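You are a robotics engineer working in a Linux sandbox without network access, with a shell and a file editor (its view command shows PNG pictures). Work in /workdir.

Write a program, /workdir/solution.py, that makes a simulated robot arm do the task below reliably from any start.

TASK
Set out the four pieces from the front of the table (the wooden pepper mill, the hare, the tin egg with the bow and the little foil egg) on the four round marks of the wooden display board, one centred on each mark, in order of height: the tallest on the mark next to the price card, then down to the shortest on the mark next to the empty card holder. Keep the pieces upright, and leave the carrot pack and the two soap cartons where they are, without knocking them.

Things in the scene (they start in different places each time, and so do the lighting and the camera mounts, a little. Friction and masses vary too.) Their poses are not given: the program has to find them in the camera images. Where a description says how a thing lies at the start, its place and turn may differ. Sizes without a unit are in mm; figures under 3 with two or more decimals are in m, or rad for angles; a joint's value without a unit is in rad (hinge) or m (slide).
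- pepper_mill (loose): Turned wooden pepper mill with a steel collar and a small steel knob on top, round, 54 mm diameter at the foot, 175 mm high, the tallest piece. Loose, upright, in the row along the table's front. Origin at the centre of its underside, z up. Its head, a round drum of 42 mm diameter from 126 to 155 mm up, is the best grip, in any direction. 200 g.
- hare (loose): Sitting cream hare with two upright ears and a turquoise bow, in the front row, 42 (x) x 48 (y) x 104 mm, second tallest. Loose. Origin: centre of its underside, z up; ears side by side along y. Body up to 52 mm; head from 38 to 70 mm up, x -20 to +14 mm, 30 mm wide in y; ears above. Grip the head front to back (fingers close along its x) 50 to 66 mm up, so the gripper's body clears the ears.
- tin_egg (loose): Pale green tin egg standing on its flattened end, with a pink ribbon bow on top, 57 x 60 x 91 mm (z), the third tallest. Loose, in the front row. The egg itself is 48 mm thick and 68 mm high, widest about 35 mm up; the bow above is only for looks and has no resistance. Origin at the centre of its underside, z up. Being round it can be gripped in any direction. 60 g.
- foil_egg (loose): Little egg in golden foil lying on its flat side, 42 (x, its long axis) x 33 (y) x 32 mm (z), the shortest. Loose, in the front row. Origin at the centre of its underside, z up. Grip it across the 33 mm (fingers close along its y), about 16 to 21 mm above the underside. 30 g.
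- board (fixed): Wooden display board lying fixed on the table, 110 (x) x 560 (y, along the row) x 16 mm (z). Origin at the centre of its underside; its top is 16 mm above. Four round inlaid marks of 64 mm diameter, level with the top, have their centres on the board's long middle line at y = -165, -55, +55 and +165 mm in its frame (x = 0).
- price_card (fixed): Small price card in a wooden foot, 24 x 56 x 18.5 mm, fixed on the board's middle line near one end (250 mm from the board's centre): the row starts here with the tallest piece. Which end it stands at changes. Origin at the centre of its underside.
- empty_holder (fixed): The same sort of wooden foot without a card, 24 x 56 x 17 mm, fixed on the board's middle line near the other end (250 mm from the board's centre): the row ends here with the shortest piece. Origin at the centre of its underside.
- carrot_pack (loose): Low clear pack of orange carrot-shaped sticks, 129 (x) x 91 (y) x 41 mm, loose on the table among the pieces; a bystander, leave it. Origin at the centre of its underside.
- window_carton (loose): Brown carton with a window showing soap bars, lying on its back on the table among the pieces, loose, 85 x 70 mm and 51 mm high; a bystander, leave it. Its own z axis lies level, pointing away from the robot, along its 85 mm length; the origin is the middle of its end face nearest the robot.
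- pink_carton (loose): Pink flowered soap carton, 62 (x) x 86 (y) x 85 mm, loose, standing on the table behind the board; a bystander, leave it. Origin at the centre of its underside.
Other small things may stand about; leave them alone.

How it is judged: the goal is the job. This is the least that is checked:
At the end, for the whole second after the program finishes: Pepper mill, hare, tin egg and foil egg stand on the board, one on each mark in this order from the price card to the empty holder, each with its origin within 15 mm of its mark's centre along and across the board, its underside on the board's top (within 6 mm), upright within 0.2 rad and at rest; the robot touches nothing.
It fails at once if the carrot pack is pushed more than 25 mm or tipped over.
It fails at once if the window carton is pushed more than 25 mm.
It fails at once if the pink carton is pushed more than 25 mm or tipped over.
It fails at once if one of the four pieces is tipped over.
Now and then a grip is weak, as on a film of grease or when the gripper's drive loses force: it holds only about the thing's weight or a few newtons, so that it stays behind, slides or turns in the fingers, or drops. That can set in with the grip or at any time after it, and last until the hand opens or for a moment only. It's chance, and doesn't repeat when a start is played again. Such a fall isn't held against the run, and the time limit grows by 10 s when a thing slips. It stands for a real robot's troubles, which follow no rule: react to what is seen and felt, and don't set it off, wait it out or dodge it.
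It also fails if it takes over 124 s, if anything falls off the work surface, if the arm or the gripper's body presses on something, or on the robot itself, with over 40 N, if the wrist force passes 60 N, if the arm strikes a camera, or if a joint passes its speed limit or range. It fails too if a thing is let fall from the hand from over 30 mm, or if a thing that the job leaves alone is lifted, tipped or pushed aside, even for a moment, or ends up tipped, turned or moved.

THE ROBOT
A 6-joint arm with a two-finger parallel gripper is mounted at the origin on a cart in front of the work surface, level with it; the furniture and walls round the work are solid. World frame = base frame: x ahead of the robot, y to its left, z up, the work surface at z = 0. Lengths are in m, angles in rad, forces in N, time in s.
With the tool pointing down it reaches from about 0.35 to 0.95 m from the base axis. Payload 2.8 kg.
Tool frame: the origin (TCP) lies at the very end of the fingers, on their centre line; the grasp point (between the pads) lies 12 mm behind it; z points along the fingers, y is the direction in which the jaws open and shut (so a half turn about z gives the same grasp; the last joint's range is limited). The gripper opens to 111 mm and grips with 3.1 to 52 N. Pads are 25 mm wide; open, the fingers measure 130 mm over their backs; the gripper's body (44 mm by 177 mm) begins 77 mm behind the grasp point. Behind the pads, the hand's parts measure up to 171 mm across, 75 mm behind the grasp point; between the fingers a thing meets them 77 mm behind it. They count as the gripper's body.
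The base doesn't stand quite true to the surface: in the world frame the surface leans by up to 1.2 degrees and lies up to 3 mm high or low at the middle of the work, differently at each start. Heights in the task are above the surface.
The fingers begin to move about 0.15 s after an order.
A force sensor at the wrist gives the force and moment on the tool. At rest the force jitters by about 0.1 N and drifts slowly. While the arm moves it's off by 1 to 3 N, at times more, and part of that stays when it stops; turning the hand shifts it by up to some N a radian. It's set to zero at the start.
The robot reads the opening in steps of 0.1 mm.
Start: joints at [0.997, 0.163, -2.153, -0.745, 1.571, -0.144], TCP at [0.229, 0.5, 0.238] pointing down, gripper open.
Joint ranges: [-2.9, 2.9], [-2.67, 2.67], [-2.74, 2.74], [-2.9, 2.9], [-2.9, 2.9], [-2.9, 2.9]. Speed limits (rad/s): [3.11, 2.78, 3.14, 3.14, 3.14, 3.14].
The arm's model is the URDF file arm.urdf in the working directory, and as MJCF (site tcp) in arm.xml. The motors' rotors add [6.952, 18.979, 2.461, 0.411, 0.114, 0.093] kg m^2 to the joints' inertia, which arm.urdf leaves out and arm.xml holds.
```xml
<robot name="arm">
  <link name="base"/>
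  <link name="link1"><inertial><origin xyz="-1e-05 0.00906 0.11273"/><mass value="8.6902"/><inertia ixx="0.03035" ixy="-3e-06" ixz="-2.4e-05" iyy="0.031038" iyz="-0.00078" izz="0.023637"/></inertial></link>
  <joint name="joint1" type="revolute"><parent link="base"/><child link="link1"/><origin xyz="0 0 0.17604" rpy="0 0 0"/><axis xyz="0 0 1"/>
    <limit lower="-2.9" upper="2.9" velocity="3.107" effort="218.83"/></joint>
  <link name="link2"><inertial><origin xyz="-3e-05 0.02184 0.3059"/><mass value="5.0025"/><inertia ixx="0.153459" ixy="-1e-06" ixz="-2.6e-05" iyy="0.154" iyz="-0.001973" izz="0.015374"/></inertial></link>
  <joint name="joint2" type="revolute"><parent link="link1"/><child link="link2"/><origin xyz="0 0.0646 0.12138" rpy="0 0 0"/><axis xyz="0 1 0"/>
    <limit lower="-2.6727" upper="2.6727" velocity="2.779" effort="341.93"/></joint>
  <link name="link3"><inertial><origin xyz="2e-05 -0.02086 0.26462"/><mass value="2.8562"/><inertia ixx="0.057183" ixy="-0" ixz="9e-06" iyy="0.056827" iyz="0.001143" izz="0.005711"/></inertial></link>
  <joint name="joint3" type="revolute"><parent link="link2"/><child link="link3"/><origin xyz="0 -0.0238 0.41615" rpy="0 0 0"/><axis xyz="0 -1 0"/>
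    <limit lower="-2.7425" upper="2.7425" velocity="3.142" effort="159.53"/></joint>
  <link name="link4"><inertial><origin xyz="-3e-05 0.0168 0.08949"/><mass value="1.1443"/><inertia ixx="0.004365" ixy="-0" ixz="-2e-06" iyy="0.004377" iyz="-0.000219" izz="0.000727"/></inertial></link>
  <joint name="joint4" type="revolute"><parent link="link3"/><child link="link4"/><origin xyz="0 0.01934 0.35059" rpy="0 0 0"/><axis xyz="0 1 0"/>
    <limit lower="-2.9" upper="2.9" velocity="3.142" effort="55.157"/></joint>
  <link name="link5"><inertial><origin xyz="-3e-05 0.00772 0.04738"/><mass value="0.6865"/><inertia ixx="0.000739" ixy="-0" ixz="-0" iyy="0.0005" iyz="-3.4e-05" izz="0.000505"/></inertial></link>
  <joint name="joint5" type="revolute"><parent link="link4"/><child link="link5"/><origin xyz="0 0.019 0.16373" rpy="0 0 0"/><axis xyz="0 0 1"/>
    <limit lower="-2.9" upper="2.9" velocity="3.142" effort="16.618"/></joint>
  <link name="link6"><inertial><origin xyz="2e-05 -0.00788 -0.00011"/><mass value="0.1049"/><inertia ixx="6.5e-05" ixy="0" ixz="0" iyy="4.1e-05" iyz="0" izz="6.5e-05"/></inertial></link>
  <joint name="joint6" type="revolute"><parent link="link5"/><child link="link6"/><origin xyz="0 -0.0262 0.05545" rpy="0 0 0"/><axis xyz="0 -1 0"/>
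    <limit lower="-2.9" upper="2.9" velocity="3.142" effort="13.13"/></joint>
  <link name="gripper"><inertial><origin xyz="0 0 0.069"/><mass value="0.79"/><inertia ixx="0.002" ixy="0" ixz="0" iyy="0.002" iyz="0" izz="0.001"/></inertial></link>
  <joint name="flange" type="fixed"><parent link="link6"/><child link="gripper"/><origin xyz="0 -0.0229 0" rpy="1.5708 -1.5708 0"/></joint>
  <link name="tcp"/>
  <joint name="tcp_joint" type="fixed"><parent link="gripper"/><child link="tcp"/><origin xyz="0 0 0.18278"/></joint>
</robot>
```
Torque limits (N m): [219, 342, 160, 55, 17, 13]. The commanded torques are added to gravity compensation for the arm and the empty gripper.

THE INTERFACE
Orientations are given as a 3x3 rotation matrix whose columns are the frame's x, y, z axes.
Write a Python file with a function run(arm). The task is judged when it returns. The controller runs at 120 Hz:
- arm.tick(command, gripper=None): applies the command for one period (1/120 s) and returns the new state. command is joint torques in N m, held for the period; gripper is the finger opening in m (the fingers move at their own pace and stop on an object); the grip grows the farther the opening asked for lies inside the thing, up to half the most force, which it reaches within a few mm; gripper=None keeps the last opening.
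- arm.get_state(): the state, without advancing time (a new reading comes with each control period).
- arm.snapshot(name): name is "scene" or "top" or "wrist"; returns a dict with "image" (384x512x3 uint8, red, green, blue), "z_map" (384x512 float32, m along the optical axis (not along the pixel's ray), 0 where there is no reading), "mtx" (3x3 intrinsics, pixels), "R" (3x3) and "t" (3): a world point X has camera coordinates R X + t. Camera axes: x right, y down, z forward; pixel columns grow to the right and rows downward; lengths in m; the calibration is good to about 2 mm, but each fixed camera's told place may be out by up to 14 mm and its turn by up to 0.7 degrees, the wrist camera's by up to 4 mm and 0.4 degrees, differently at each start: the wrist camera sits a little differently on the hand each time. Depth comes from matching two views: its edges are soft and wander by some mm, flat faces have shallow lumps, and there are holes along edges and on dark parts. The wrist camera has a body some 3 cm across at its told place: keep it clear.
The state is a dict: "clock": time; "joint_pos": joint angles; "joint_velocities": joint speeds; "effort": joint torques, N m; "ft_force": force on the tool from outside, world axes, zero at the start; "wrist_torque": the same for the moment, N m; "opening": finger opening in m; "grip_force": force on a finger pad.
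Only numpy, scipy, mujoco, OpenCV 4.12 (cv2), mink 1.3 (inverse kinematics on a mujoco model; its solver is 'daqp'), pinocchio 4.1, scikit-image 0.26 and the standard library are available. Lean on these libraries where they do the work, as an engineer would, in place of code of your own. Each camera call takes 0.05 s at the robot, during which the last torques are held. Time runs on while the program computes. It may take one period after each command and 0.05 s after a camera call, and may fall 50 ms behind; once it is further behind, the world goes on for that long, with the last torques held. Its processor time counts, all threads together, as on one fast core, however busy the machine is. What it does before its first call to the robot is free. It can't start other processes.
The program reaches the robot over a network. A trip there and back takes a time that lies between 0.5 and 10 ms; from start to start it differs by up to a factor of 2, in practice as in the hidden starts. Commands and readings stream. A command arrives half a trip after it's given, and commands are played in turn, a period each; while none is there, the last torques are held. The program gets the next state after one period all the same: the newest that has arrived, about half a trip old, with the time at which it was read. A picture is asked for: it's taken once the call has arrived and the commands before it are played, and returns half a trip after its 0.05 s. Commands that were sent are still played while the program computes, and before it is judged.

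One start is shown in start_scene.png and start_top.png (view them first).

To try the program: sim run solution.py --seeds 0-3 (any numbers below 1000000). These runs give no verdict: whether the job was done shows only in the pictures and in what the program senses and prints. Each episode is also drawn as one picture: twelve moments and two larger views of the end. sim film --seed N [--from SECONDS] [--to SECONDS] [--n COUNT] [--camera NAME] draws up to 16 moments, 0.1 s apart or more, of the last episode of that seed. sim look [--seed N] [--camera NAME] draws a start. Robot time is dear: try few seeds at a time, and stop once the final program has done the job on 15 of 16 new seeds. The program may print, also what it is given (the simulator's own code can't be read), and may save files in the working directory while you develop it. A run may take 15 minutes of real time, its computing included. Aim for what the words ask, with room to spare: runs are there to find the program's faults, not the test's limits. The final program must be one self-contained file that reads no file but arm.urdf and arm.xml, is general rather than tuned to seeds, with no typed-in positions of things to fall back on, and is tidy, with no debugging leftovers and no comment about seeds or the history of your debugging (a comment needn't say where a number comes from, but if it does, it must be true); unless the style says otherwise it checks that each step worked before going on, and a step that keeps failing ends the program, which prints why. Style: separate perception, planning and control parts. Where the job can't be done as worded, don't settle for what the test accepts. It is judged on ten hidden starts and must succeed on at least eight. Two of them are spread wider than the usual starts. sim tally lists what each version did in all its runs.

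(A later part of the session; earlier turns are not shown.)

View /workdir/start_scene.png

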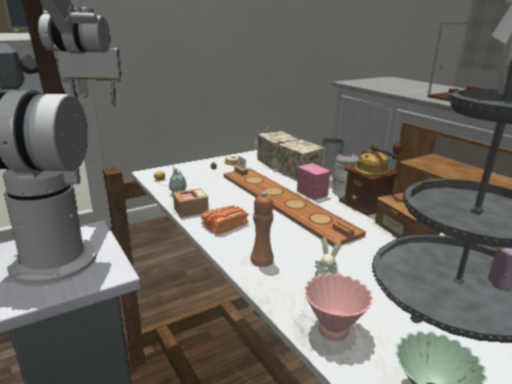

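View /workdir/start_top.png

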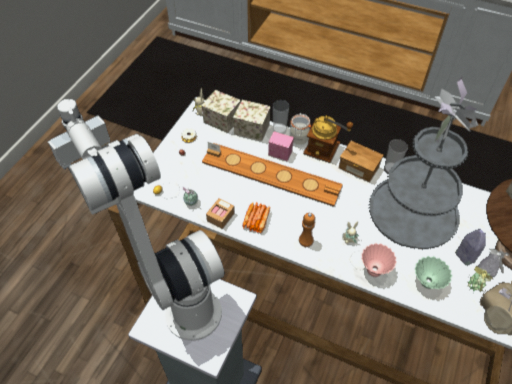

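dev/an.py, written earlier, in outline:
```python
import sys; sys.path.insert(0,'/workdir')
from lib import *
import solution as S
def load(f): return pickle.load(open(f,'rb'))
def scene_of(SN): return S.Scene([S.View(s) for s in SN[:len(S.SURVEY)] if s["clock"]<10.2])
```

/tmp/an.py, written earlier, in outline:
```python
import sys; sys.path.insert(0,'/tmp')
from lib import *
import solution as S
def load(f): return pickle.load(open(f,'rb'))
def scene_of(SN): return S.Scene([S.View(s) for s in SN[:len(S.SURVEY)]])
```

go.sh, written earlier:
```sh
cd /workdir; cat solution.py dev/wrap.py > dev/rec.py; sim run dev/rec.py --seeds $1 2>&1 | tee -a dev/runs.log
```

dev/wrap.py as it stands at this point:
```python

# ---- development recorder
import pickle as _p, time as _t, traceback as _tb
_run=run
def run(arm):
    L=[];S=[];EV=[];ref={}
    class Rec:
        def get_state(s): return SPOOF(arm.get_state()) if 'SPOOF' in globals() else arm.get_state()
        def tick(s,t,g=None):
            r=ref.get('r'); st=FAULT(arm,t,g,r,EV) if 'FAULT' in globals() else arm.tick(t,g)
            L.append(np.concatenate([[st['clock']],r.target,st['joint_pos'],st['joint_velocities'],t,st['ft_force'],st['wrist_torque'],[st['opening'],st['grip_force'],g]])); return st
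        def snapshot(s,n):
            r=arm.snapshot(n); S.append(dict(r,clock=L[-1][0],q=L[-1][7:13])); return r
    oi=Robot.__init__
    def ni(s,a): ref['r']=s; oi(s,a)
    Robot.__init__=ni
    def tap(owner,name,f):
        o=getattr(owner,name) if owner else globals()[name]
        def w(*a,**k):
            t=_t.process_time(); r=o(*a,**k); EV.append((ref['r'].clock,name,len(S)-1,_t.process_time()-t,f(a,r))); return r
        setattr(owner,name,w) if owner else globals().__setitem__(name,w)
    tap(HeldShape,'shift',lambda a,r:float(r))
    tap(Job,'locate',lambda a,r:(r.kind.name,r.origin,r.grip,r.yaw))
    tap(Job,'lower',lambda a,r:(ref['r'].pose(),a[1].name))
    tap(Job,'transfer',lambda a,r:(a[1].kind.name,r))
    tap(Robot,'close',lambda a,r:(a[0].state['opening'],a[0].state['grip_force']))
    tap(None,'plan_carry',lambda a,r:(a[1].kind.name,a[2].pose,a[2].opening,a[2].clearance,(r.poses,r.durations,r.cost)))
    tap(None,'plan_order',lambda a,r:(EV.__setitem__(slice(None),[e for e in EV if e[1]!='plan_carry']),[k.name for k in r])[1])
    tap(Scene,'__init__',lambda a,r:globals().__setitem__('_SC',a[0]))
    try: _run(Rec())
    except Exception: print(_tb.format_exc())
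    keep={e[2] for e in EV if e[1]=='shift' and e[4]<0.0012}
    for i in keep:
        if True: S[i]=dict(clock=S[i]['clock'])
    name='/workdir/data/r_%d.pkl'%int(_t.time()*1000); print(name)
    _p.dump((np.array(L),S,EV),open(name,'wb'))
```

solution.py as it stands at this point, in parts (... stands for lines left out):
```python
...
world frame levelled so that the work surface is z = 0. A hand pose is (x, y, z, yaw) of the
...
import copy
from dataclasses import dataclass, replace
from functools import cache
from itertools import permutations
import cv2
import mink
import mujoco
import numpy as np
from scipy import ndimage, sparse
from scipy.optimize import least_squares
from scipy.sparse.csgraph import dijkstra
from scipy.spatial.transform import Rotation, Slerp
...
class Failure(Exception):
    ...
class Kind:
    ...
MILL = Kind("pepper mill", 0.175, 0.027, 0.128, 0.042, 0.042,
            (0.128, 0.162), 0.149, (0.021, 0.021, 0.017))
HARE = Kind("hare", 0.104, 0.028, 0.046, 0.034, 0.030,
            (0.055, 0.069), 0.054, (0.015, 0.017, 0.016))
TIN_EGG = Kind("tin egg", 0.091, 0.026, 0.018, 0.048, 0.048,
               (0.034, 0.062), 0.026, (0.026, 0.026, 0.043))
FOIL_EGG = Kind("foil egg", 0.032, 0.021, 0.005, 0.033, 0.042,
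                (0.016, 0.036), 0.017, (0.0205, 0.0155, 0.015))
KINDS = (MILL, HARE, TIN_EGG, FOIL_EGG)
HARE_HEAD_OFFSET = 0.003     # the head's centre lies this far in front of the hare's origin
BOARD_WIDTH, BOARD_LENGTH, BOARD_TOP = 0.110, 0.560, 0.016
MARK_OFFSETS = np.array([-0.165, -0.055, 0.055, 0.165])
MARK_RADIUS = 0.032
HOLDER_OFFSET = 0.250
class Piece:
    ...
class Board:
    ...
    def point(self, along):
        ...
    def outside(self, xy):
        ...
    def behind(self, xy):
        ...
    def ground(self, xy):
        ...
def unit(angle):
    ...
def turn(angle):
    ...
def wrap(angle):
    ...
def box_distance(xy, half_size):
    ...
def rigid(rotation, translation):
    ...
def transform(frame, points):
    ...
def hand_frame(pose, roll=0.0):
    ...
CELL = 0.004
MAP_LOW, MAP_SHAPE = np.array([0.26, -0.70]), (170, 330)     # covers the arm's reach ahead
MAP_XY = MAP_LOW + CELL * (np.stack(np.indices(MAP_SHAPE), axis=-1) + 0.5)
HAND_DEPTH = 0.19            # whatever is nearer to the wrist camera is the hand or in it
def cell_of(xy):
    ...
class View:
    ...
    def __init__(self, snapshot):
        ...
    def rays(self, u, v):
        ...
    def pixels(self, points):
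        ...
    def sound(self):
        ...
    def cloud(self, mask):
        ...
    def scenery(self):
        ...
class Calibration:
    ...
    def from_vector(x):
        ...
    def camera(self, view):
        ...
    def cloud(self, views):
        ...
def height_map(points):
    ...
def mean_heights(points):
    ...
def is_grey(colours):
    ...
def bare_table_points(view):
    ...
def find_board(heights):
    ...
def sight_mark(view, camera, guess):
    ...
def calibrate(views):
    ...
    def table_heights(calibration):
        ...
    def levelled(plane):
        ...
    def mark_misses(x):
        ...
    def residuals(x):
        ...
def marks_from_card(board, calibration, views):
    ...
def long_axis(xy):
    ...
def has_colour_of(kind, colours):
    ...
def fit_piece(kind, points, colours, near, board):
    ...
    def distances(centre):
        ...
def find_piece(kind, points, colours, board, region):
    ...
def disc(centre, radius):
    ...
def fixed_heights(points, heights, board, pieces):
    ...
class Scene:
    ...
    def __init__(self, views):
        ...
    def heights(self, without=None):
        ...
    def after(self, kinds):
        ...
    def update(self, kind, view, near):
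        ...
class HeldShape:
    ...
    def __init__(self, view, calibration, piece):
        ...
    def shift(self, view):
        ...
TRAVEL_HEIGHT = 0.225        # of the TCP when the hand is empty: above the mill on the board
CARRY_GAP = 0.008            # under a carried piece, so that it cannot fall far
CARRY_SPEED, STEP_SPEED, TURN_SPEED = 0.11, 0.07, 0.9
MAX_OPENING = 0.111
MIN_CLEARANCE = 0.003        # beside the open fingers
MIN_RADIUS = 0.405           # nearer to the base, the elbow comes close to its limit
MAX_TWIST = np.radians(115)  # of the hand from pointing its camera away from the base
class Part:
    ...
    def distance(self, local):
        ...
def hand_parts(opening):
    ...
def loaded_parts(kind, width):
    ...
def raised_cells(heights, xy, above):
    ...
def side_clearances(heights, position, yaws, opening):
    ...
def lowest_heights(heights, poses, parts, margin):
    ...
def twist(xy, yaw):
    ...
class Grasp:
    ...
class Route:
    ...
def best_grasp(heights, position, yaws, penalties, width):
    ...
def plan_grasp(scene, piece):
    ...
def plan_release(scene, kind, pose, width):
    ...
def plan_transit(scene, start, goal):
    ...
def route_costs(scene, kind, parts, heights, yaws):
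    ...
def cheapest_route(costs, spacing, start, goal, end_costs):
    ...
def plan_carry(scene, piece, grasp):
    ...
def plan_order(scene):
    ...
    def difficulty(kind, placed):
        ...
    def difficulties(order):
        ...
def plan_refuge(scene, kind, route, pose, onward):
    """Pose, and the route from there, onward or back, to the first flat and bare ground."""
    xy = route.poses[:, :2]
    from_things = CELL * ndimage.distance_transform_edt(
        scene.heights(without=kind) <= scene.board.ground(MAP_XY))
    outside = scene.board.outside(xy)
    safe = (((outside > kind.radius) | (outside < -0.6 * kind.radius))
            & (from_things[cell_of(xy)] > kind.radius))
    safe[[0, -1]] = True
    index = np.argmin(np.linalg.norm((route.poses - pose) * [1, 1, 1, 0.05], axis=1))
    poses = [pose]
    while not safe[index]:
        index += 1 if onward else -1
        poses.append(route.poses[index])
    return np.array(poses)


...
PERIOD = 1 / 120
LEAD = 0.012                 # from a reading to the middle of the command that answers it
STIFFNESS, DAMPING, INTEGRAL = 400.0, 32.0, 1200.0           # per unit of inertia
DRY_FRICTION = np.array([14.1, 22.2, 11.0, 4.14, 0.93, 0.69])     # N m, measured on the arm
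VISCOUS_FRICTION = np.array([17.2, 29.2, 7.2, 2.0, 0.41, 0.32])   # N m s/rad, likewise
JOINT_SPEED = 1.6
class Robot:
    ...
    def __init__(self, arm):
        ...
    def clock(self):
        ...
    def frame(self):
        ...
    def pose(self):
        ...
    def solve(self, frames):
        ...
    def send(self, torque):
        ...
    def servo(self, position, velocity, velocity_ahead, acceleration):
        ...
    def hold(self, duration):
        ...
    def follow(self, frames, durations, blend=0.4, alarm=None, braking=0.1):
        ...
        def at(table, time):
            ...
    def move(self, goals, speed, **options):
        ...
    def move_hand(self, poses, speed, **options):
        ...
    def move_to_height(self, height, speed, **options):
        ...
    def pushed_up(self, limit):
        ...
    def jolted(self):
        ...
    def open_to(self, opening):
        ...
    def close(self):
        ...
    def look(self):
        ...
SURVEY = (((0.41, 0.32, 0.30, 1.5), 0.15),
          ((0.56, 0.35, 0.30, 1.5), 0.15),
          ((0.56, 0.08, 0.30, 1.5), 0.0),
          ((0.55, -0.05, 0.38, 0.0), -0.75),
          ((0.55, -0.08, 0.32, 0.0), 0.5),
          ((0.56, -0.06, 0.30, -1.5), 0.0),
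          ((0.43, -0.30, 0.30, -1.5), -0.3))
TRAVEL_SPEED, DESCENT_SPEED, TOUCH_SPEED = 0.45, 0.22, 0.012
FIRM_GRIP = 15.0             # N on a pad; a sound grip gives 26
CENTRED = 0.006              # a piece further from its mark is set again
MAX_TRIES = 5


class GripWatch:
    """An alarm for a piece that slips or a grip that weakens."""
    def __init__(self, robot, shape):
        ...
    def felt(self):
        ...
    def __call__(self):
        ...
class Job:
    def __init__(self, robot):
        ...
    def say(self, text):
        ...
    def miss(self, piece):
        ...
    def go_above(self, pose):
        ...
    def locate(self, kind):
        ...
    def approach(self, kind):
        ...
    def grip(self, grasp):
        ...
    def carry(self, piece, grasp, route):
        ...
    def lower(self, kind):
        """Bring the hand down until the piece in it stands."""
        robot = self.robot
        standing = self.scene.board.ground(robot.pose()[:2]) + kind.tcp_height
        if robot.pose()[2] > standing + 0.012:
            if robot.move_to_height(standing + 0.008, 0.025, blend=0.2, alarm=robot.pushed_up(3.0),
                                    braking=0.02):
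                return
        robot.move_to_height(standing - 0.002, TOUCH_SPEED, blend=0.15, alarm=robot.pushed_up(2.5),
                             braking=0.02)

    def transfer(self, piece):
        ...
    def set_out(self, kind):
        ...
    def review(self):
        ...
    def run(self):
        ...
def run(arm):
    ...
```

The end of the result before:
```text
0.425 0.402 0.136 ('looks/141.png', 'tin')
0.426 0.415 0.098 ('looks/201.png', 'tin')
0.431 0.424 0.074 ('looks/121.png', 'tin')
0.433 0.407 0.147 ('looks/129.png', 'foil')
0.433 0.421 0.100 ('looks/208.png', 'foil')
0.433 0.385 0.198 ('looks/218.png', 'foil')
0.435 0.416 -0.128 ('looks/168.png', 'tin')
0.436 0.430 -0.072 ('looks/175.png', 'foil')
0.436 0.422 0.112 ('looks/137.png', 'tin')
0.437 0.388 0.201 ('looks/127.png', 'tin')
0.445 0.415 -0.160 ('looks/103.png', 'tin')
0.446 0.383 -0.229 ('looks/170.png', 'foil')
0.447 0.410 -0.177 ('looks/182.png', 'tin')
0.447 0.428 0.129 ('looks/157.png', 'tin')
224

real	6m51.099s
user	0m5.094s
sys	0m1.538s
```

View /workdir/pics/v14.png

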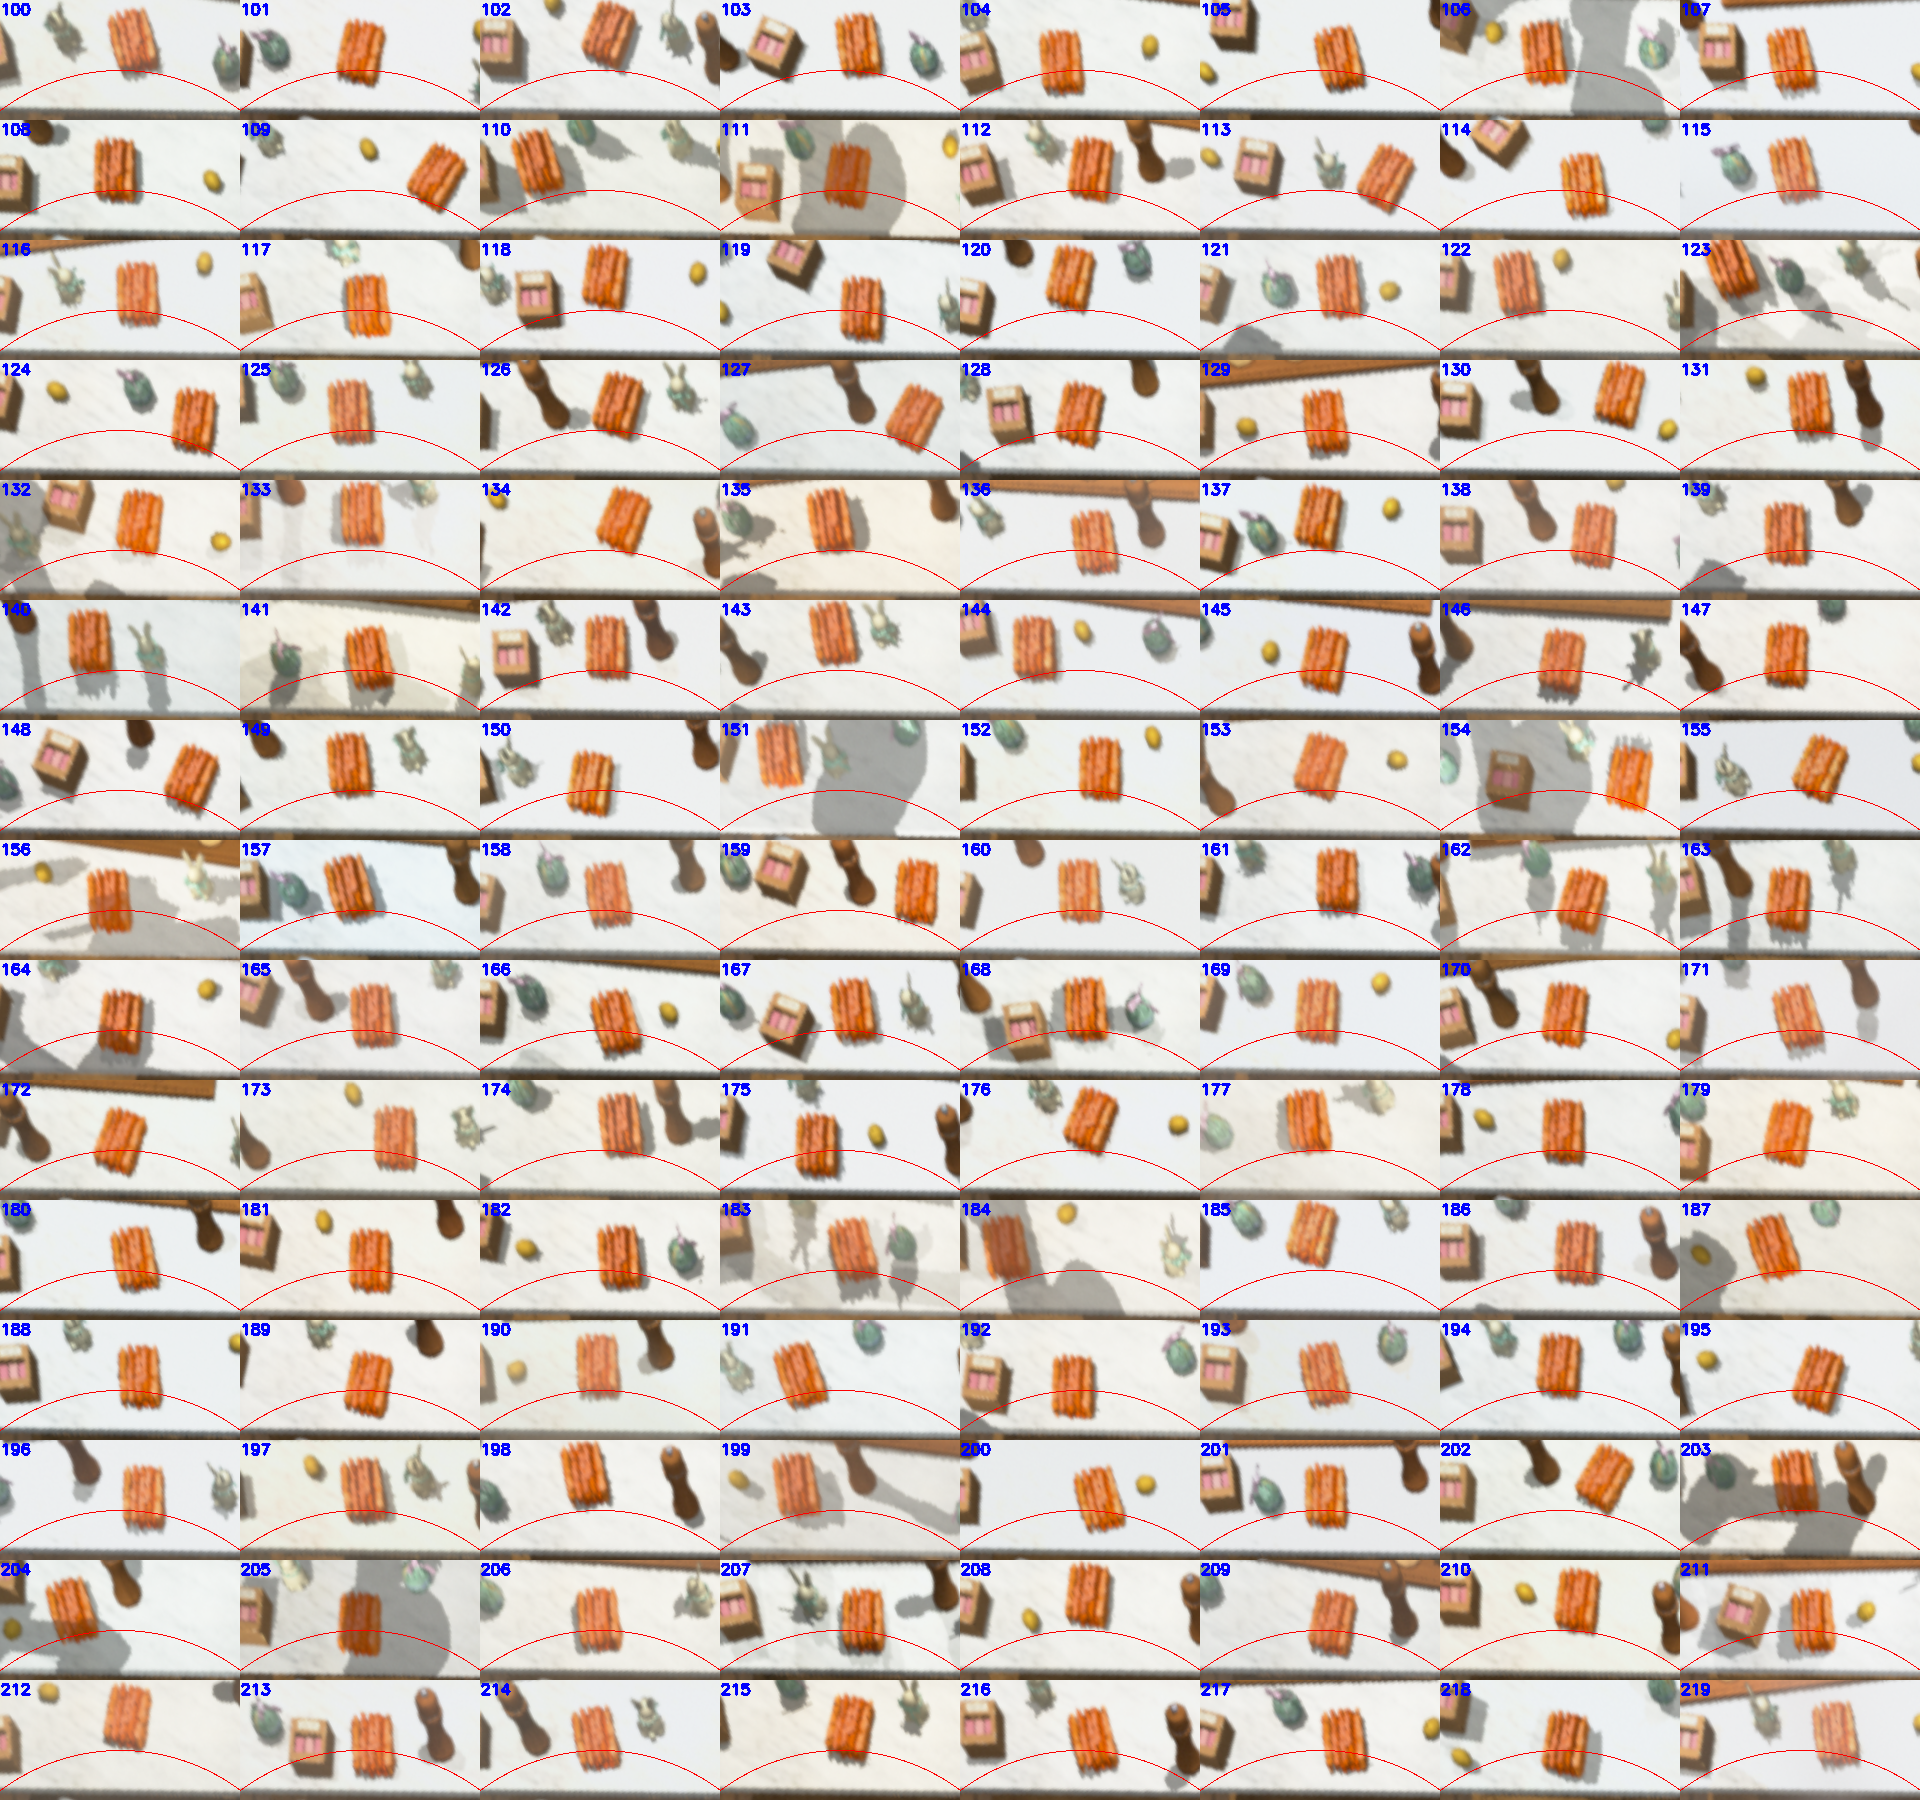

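```bash
cd /workdir; python - <<'E'
import cv2,numpy as np
ims=[]
for s in (109,110,113,123,124,127,129,148,151,154,156,159,184,199,204,130):
    im=cv2.imread(f'looks/{s}.png'); im=cv2.resize(im[80:300,110:430],None,fx=1.5,fy=1.5,interpolation=cv2.INTER_CUBIC); cv2.putText(im,str(s),(5,30),0,1,(0,255,255),2); ims.append(im)
cv2.imwrite('pics/m0.png',np.vstack([np.hstack(ims[i:i+4]) for i in range(0,16,4)]))
E
sim film --seed 5 --from 72 --to 74.2 --n 12 --camera wrist; python dev/an.py data/r_1799217571505.pkl 71 75 >/dev/null
```

View /workdir/pics/m0.png

View /workdir/pics/part_4_5.png

View /workdir/pics/an.png

```text
picture: /workdir/pics/part_4_5.png
```

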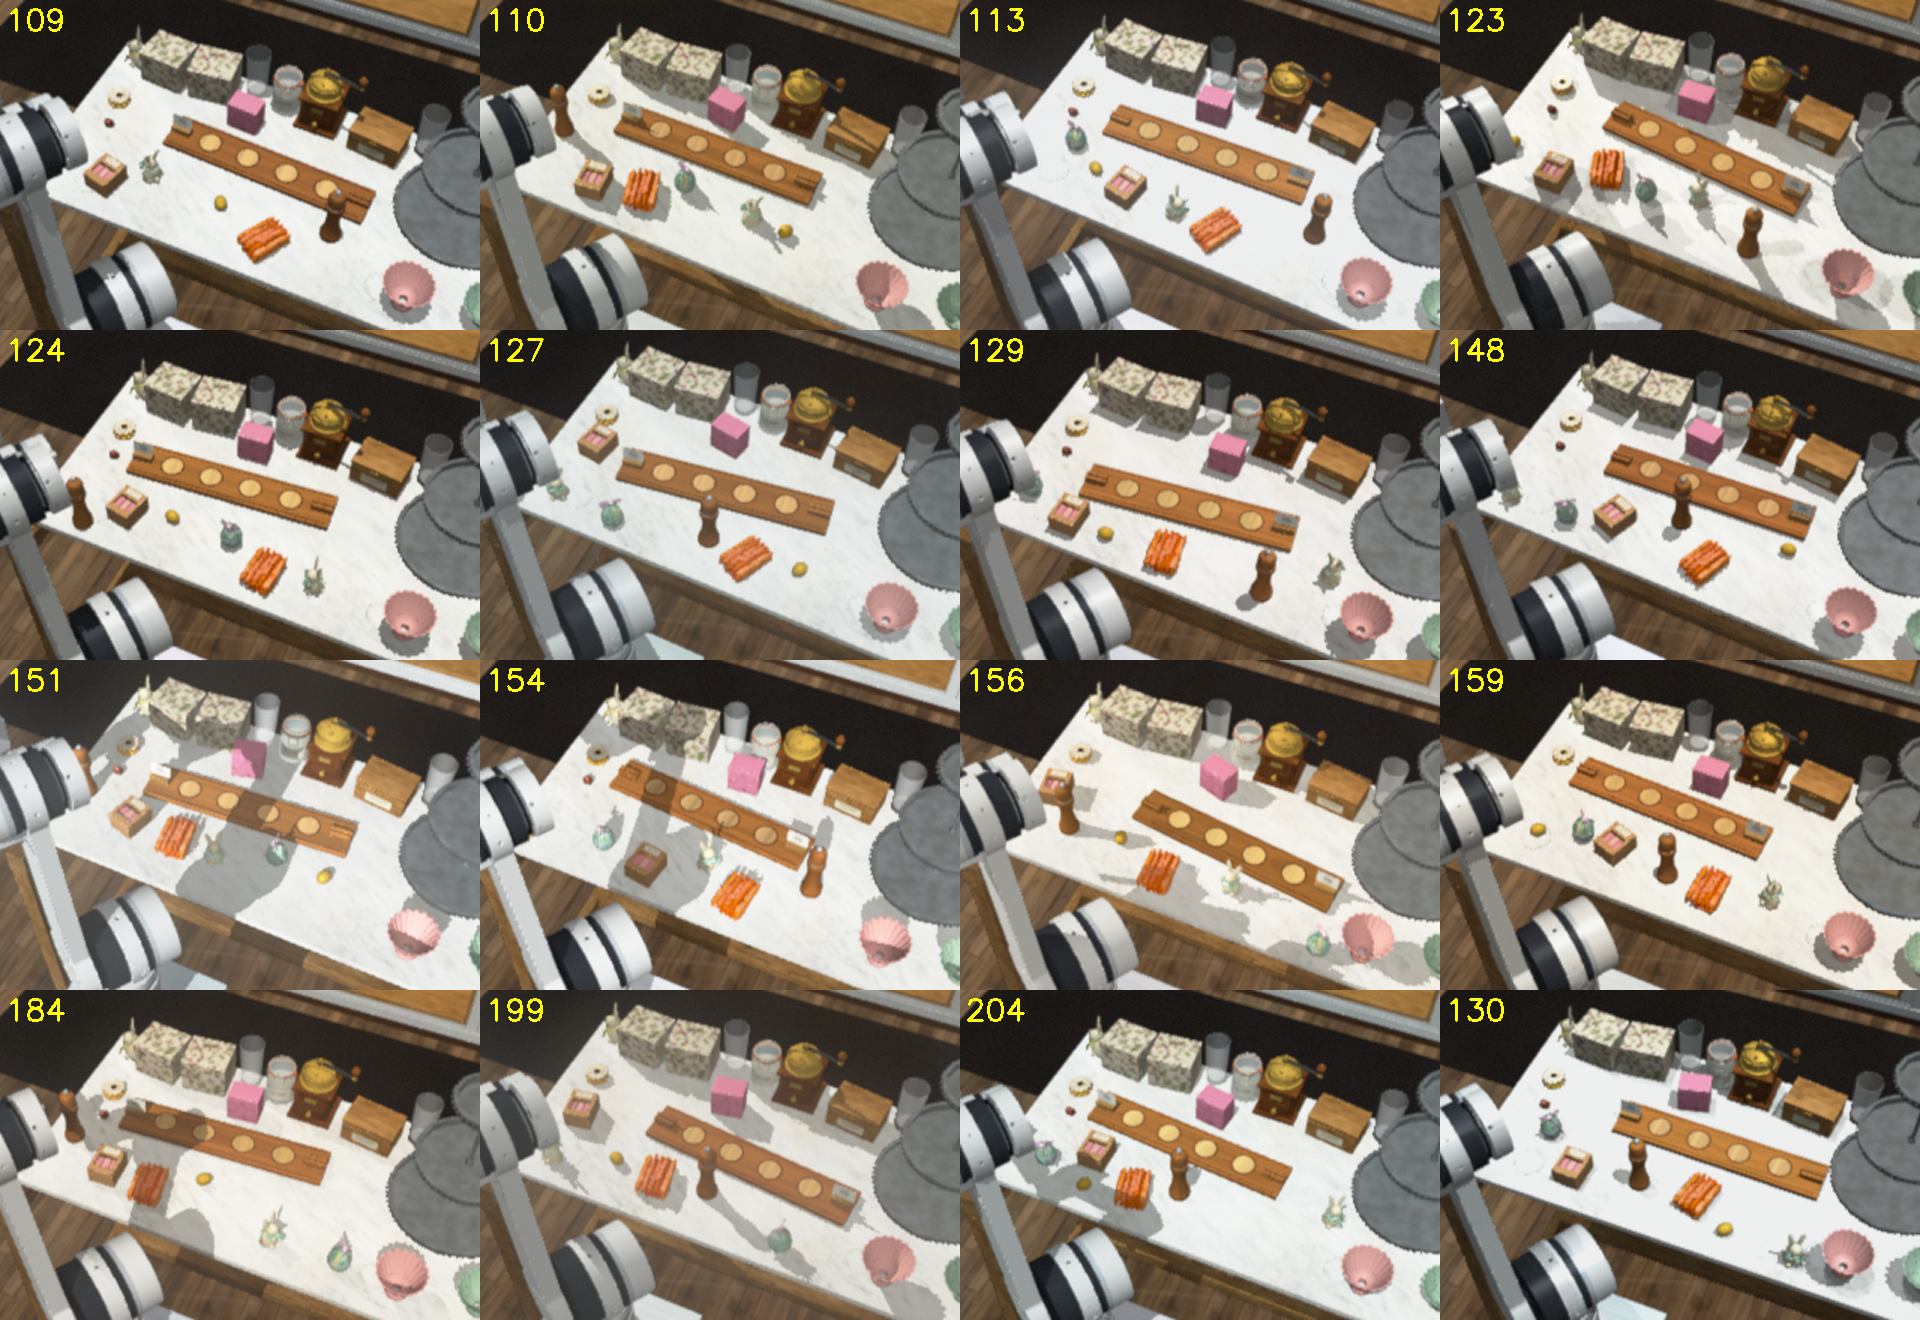

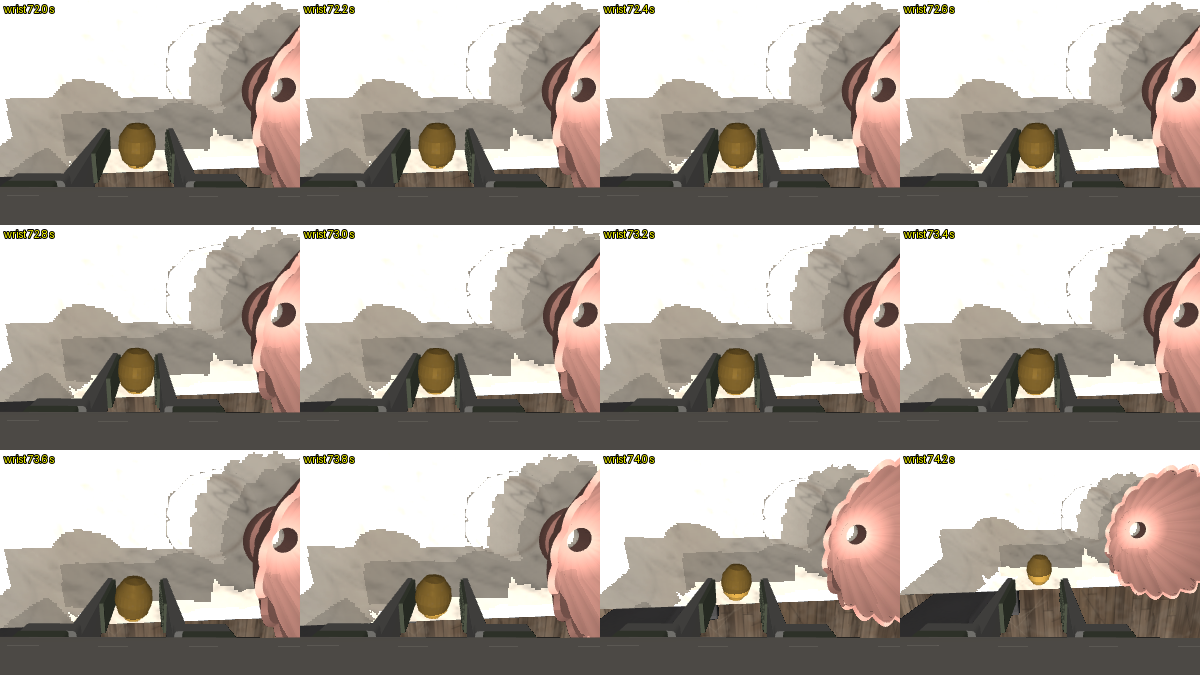

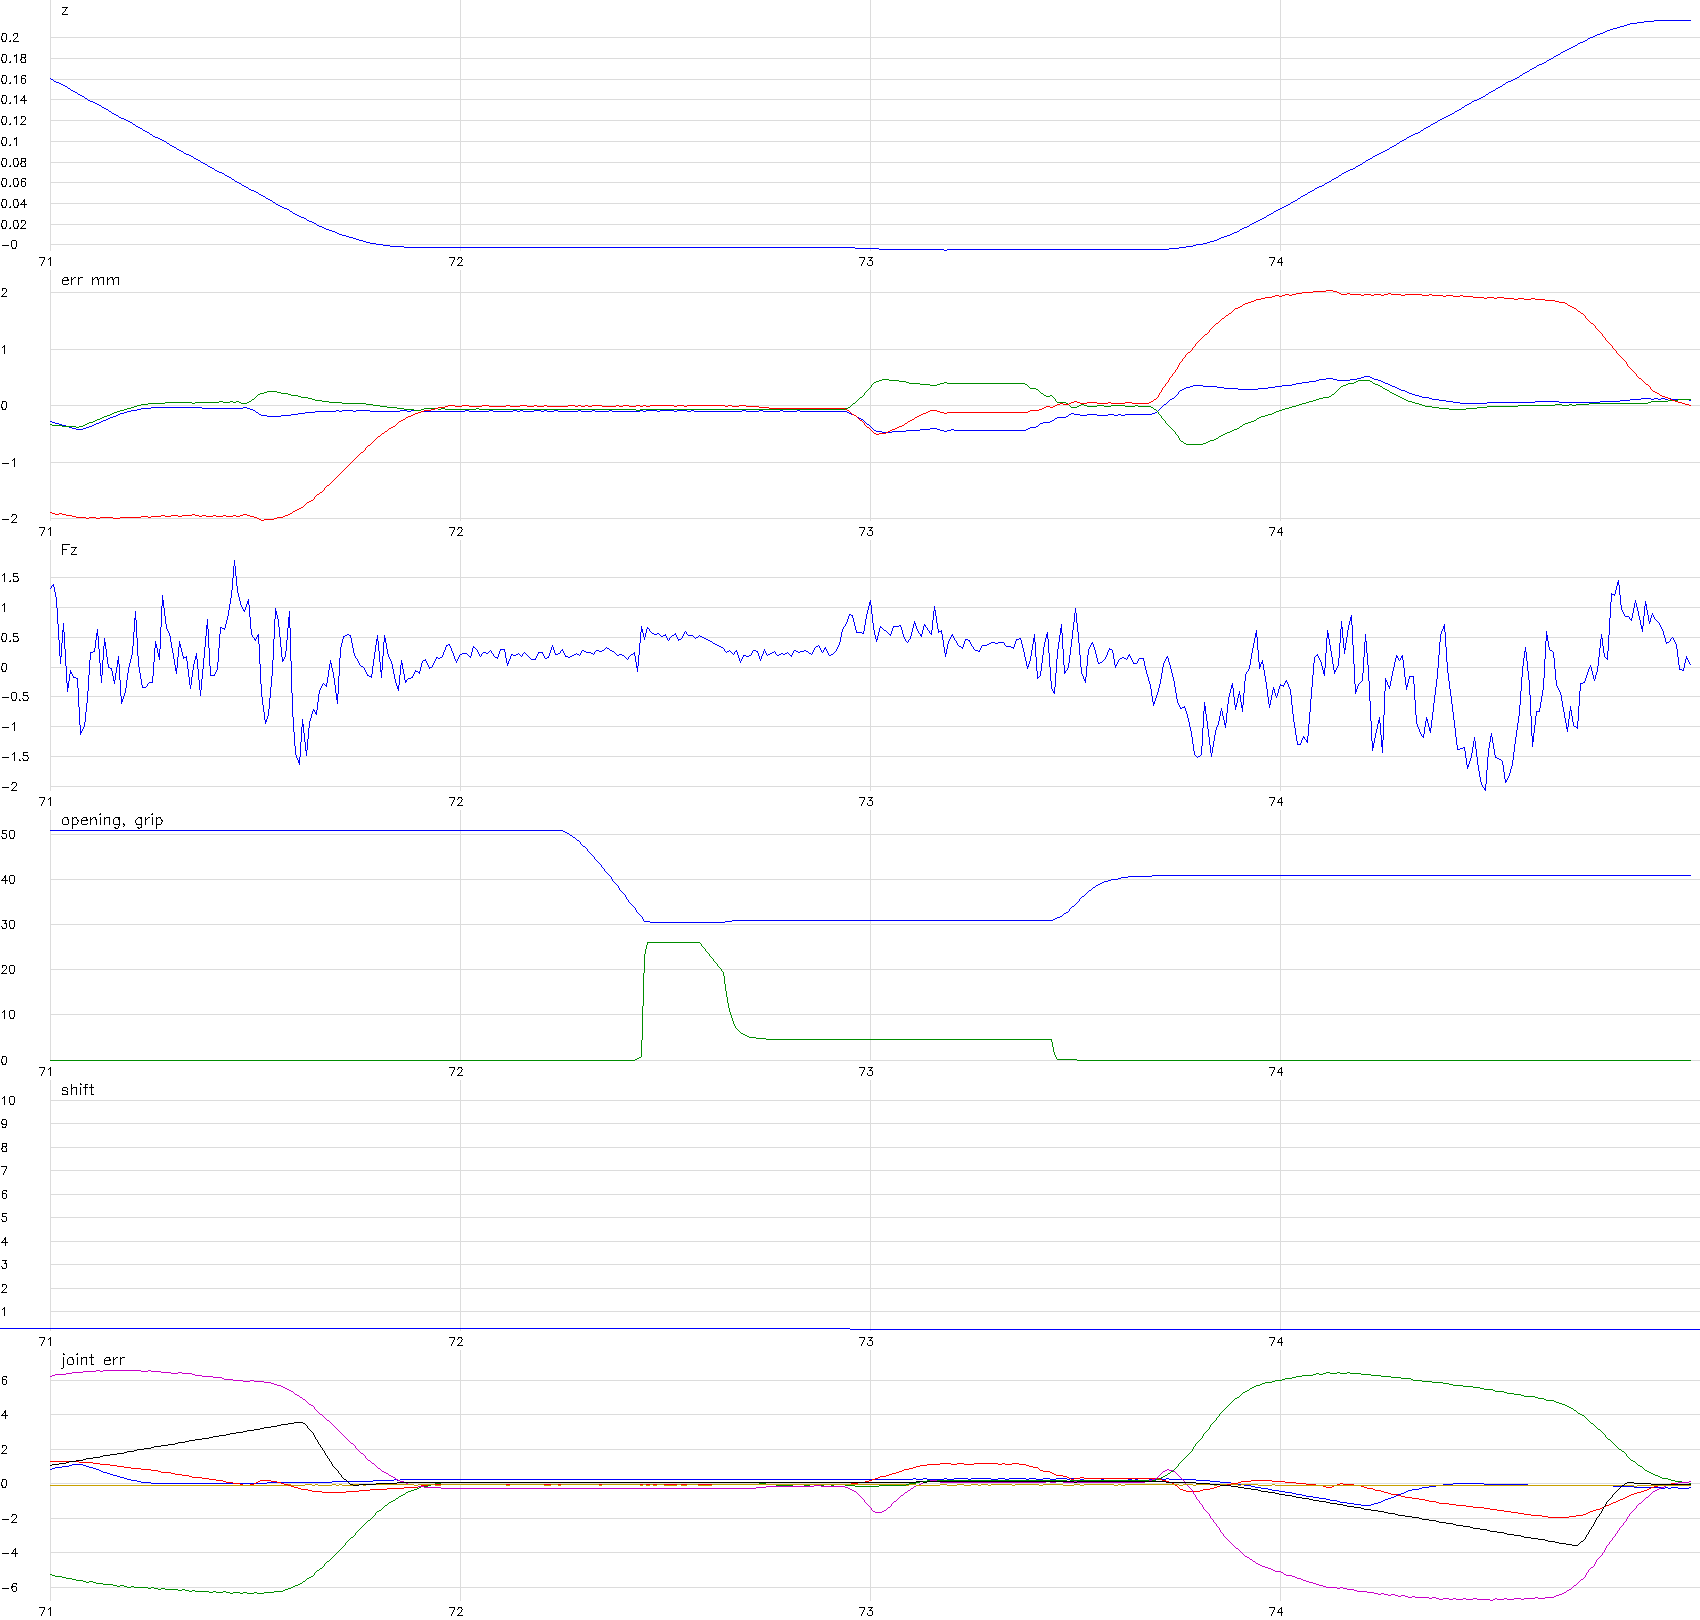

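```bash
cd /workdir; python - <<'E'
s=open('solution.py').read()
def rep(a,b):
    global s
    assert s.count(a)==1,(s.count(a),a)
    s=s.replace(a,b)
rep('''    safe = (((outside > kind.radius) | (outside < -0.6 * kind.radius))
            & (from_things[cell_of(xy)] > kind.radius))
    safe[[0, -1]] = True
    index = np.argmin(np.linalg.norm((route.poses - pose) * [1, 1, 1, 0.05], axis=1))
''','''    index = np.argmin(np.linalg.norm((route.poses - pose) * [1, 1, 1, 0.05], axis=1))
    # A piece that has to be pushed onto the board trails its foot, so it is taken well in.
    inset = 0.6 * kind.radius if outside[index] < -0.6 * kind.radius else kind.radius + 0.015
    safe = ((outside > kind.radius) | (outside < -inset)) & (from_things[cell_of(xy)] > kind.radius)
    safe[[0, -1]] = True
''')
rep('''        if robot.pose()[2] > standing + 0.012:
''','''        if robot.pose()[2] < standing + 0.001:
            return
        if robot.pose()[2] > standing + 0.012:
''')
rep("standing - 0.002, TOUCH","standing - 0.001, TOUCH")
rep("FIRM_GRIP = 15.0 ","FIRM_GRIP = 20.0 ")
open('solution.py','w').write(s)
w=open('dev/wrap.py').read()
w=w.replace("e[4]<0.0012","e[4]<0.002")
open('dev/wrap.py','w').write(w)
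E
cat > dev/v15.py <<'E'
from an import *
for f in sorted(glob.glob('data/r_*')):
    L,SN,EV=load(f); ts=np.array([e[0] for e in EV if e[1]=='shift']); mk=np.abs(L[:,0][:,None]-ts).min(1)<.05; print(f,np.percentile(L[mk,32],[0,1,50]))
E
python dev/v15.py; mkdir -p old; mv data/r_* old/; time bash dev/go.sh 156,127,130,184
```

```text
data/r_1799215952266.pkl [25.9982 25.9987 26.    ]
data/r_1799216192237.pkl [25.9966 25.9974 26.    ]
data/r_1799216233736.pkl [25.9962 25.9976 25.9998]
data/r_1799216298152.pkl [25.9973 25.9978 25.9998]
data/r_1799216304945.pkl [25.9971 25.9974 25.9999]
data/r_1799216785764.pkl [25.9991 25.9992 26.    ]
data/r_1799216886456.pkl [ 0.3007  8.0449 26.0001]
data/r_1799217516879.pkl [ 8.7806 25.9963 26.    ]
data/r_1799217571505.pkl [25.9794 25.985  25.9998]
seed 156: ran (66.74 s, 2.25 s of it while the program computed)
  peaks (forces smoothed over 0.04 s; joint_speed as a share of its limit): {'wrist_N': 3.52, 'joint_speed': 0.51}
  printed:
     24.6 s  pepper mill: 0.4 mm from its mark's centre
     32.1 s  hare: the grip is weak
     40.1 s  hare: 0.6 mm from its mark's centre
     52.5 s  tin egg: 0.4 mm from its mark's centre
     64.1 s  foil egg: 0.4 mm from its mark's centre
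    All four pieces stand on their marks.
    /workdir/data/r_1799218512898.pkl
seed 127: ran (62.18 s, 2.13 s of it while the program computed)
  peaks (forces smoothed over 0.04 s; joint_speed as a share of its limit): {'wrist_N': 3.87, 'joint_speed': 0.51}
  printed:
     20.0 s  pepper mill: 0.4 mm from its mark's centre
     36.5 s  hare: 0.4 mm from its mark's centre
     48.4 s  tin egg: 1.1 mm from its mark's centre
     59.5 s  foil egg: 0.9 mm from its mark's centre
    All four pieces stand on their marks.
    /workdir/data/r_1799218523788.pkl
seed 130: ran (63.79 s, 5.9 s of it while the program computed)
  peaks (forces smoothed over 0.04 s; joint_speed as a share of its limit): {'wrist_N': 3.82, 'joint_speed': 0.51}
  printed:
     25.1 s  foil egg: 0.6 mm from its mark's centre
     39.0 s  tin egg: 0.4 mm from its mark's centre
     47.9 s  pepper mill: 0.1 mm from its mark's centre
     60.8 s  hare: 0.4 mm from its mark's centre
    All four pieces stand on their marks.
    /workdir/data/r_1799218471965.pkl
seed 184: ran (73.88 s, 2.44 s of it while the program computed)
  peaks (forces smoothed over 0.04 s; joint_speed as a share of its limit): {'wrist_N': 3.44, 'joint_speed': 0.51}
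  printed:
     21.4 s  pepper mill: 0.1 mm from its mark's centre
     34.9 s  hare: 0.8 mm from its mark's centre
     45.0 s  tin egg: it has moved in the hand
     55.2 s  tin egg: 0.4 mm from its mark's centre
     61.3 s  foil egg: the grip is weak
     71.2 s  foil egg: 0.1 mm from its mark's centre
    All four pieces stand on their marks.
    /workdir/data/r_1799218480275.pkl
seed 127 drawn, picture: /workdir/pics/film_18_127.png
seed 130 drawn, picture: /workdir/pics/film_18_130.png
seed 156 drawn, picture: /workdir/pics/film_18_156.png
seed 184 drawn, picture: /workdir/pics/film_18_184.png
4 run

real	6m13.308s
user	0m0.051s
sys	0m0.020s
```

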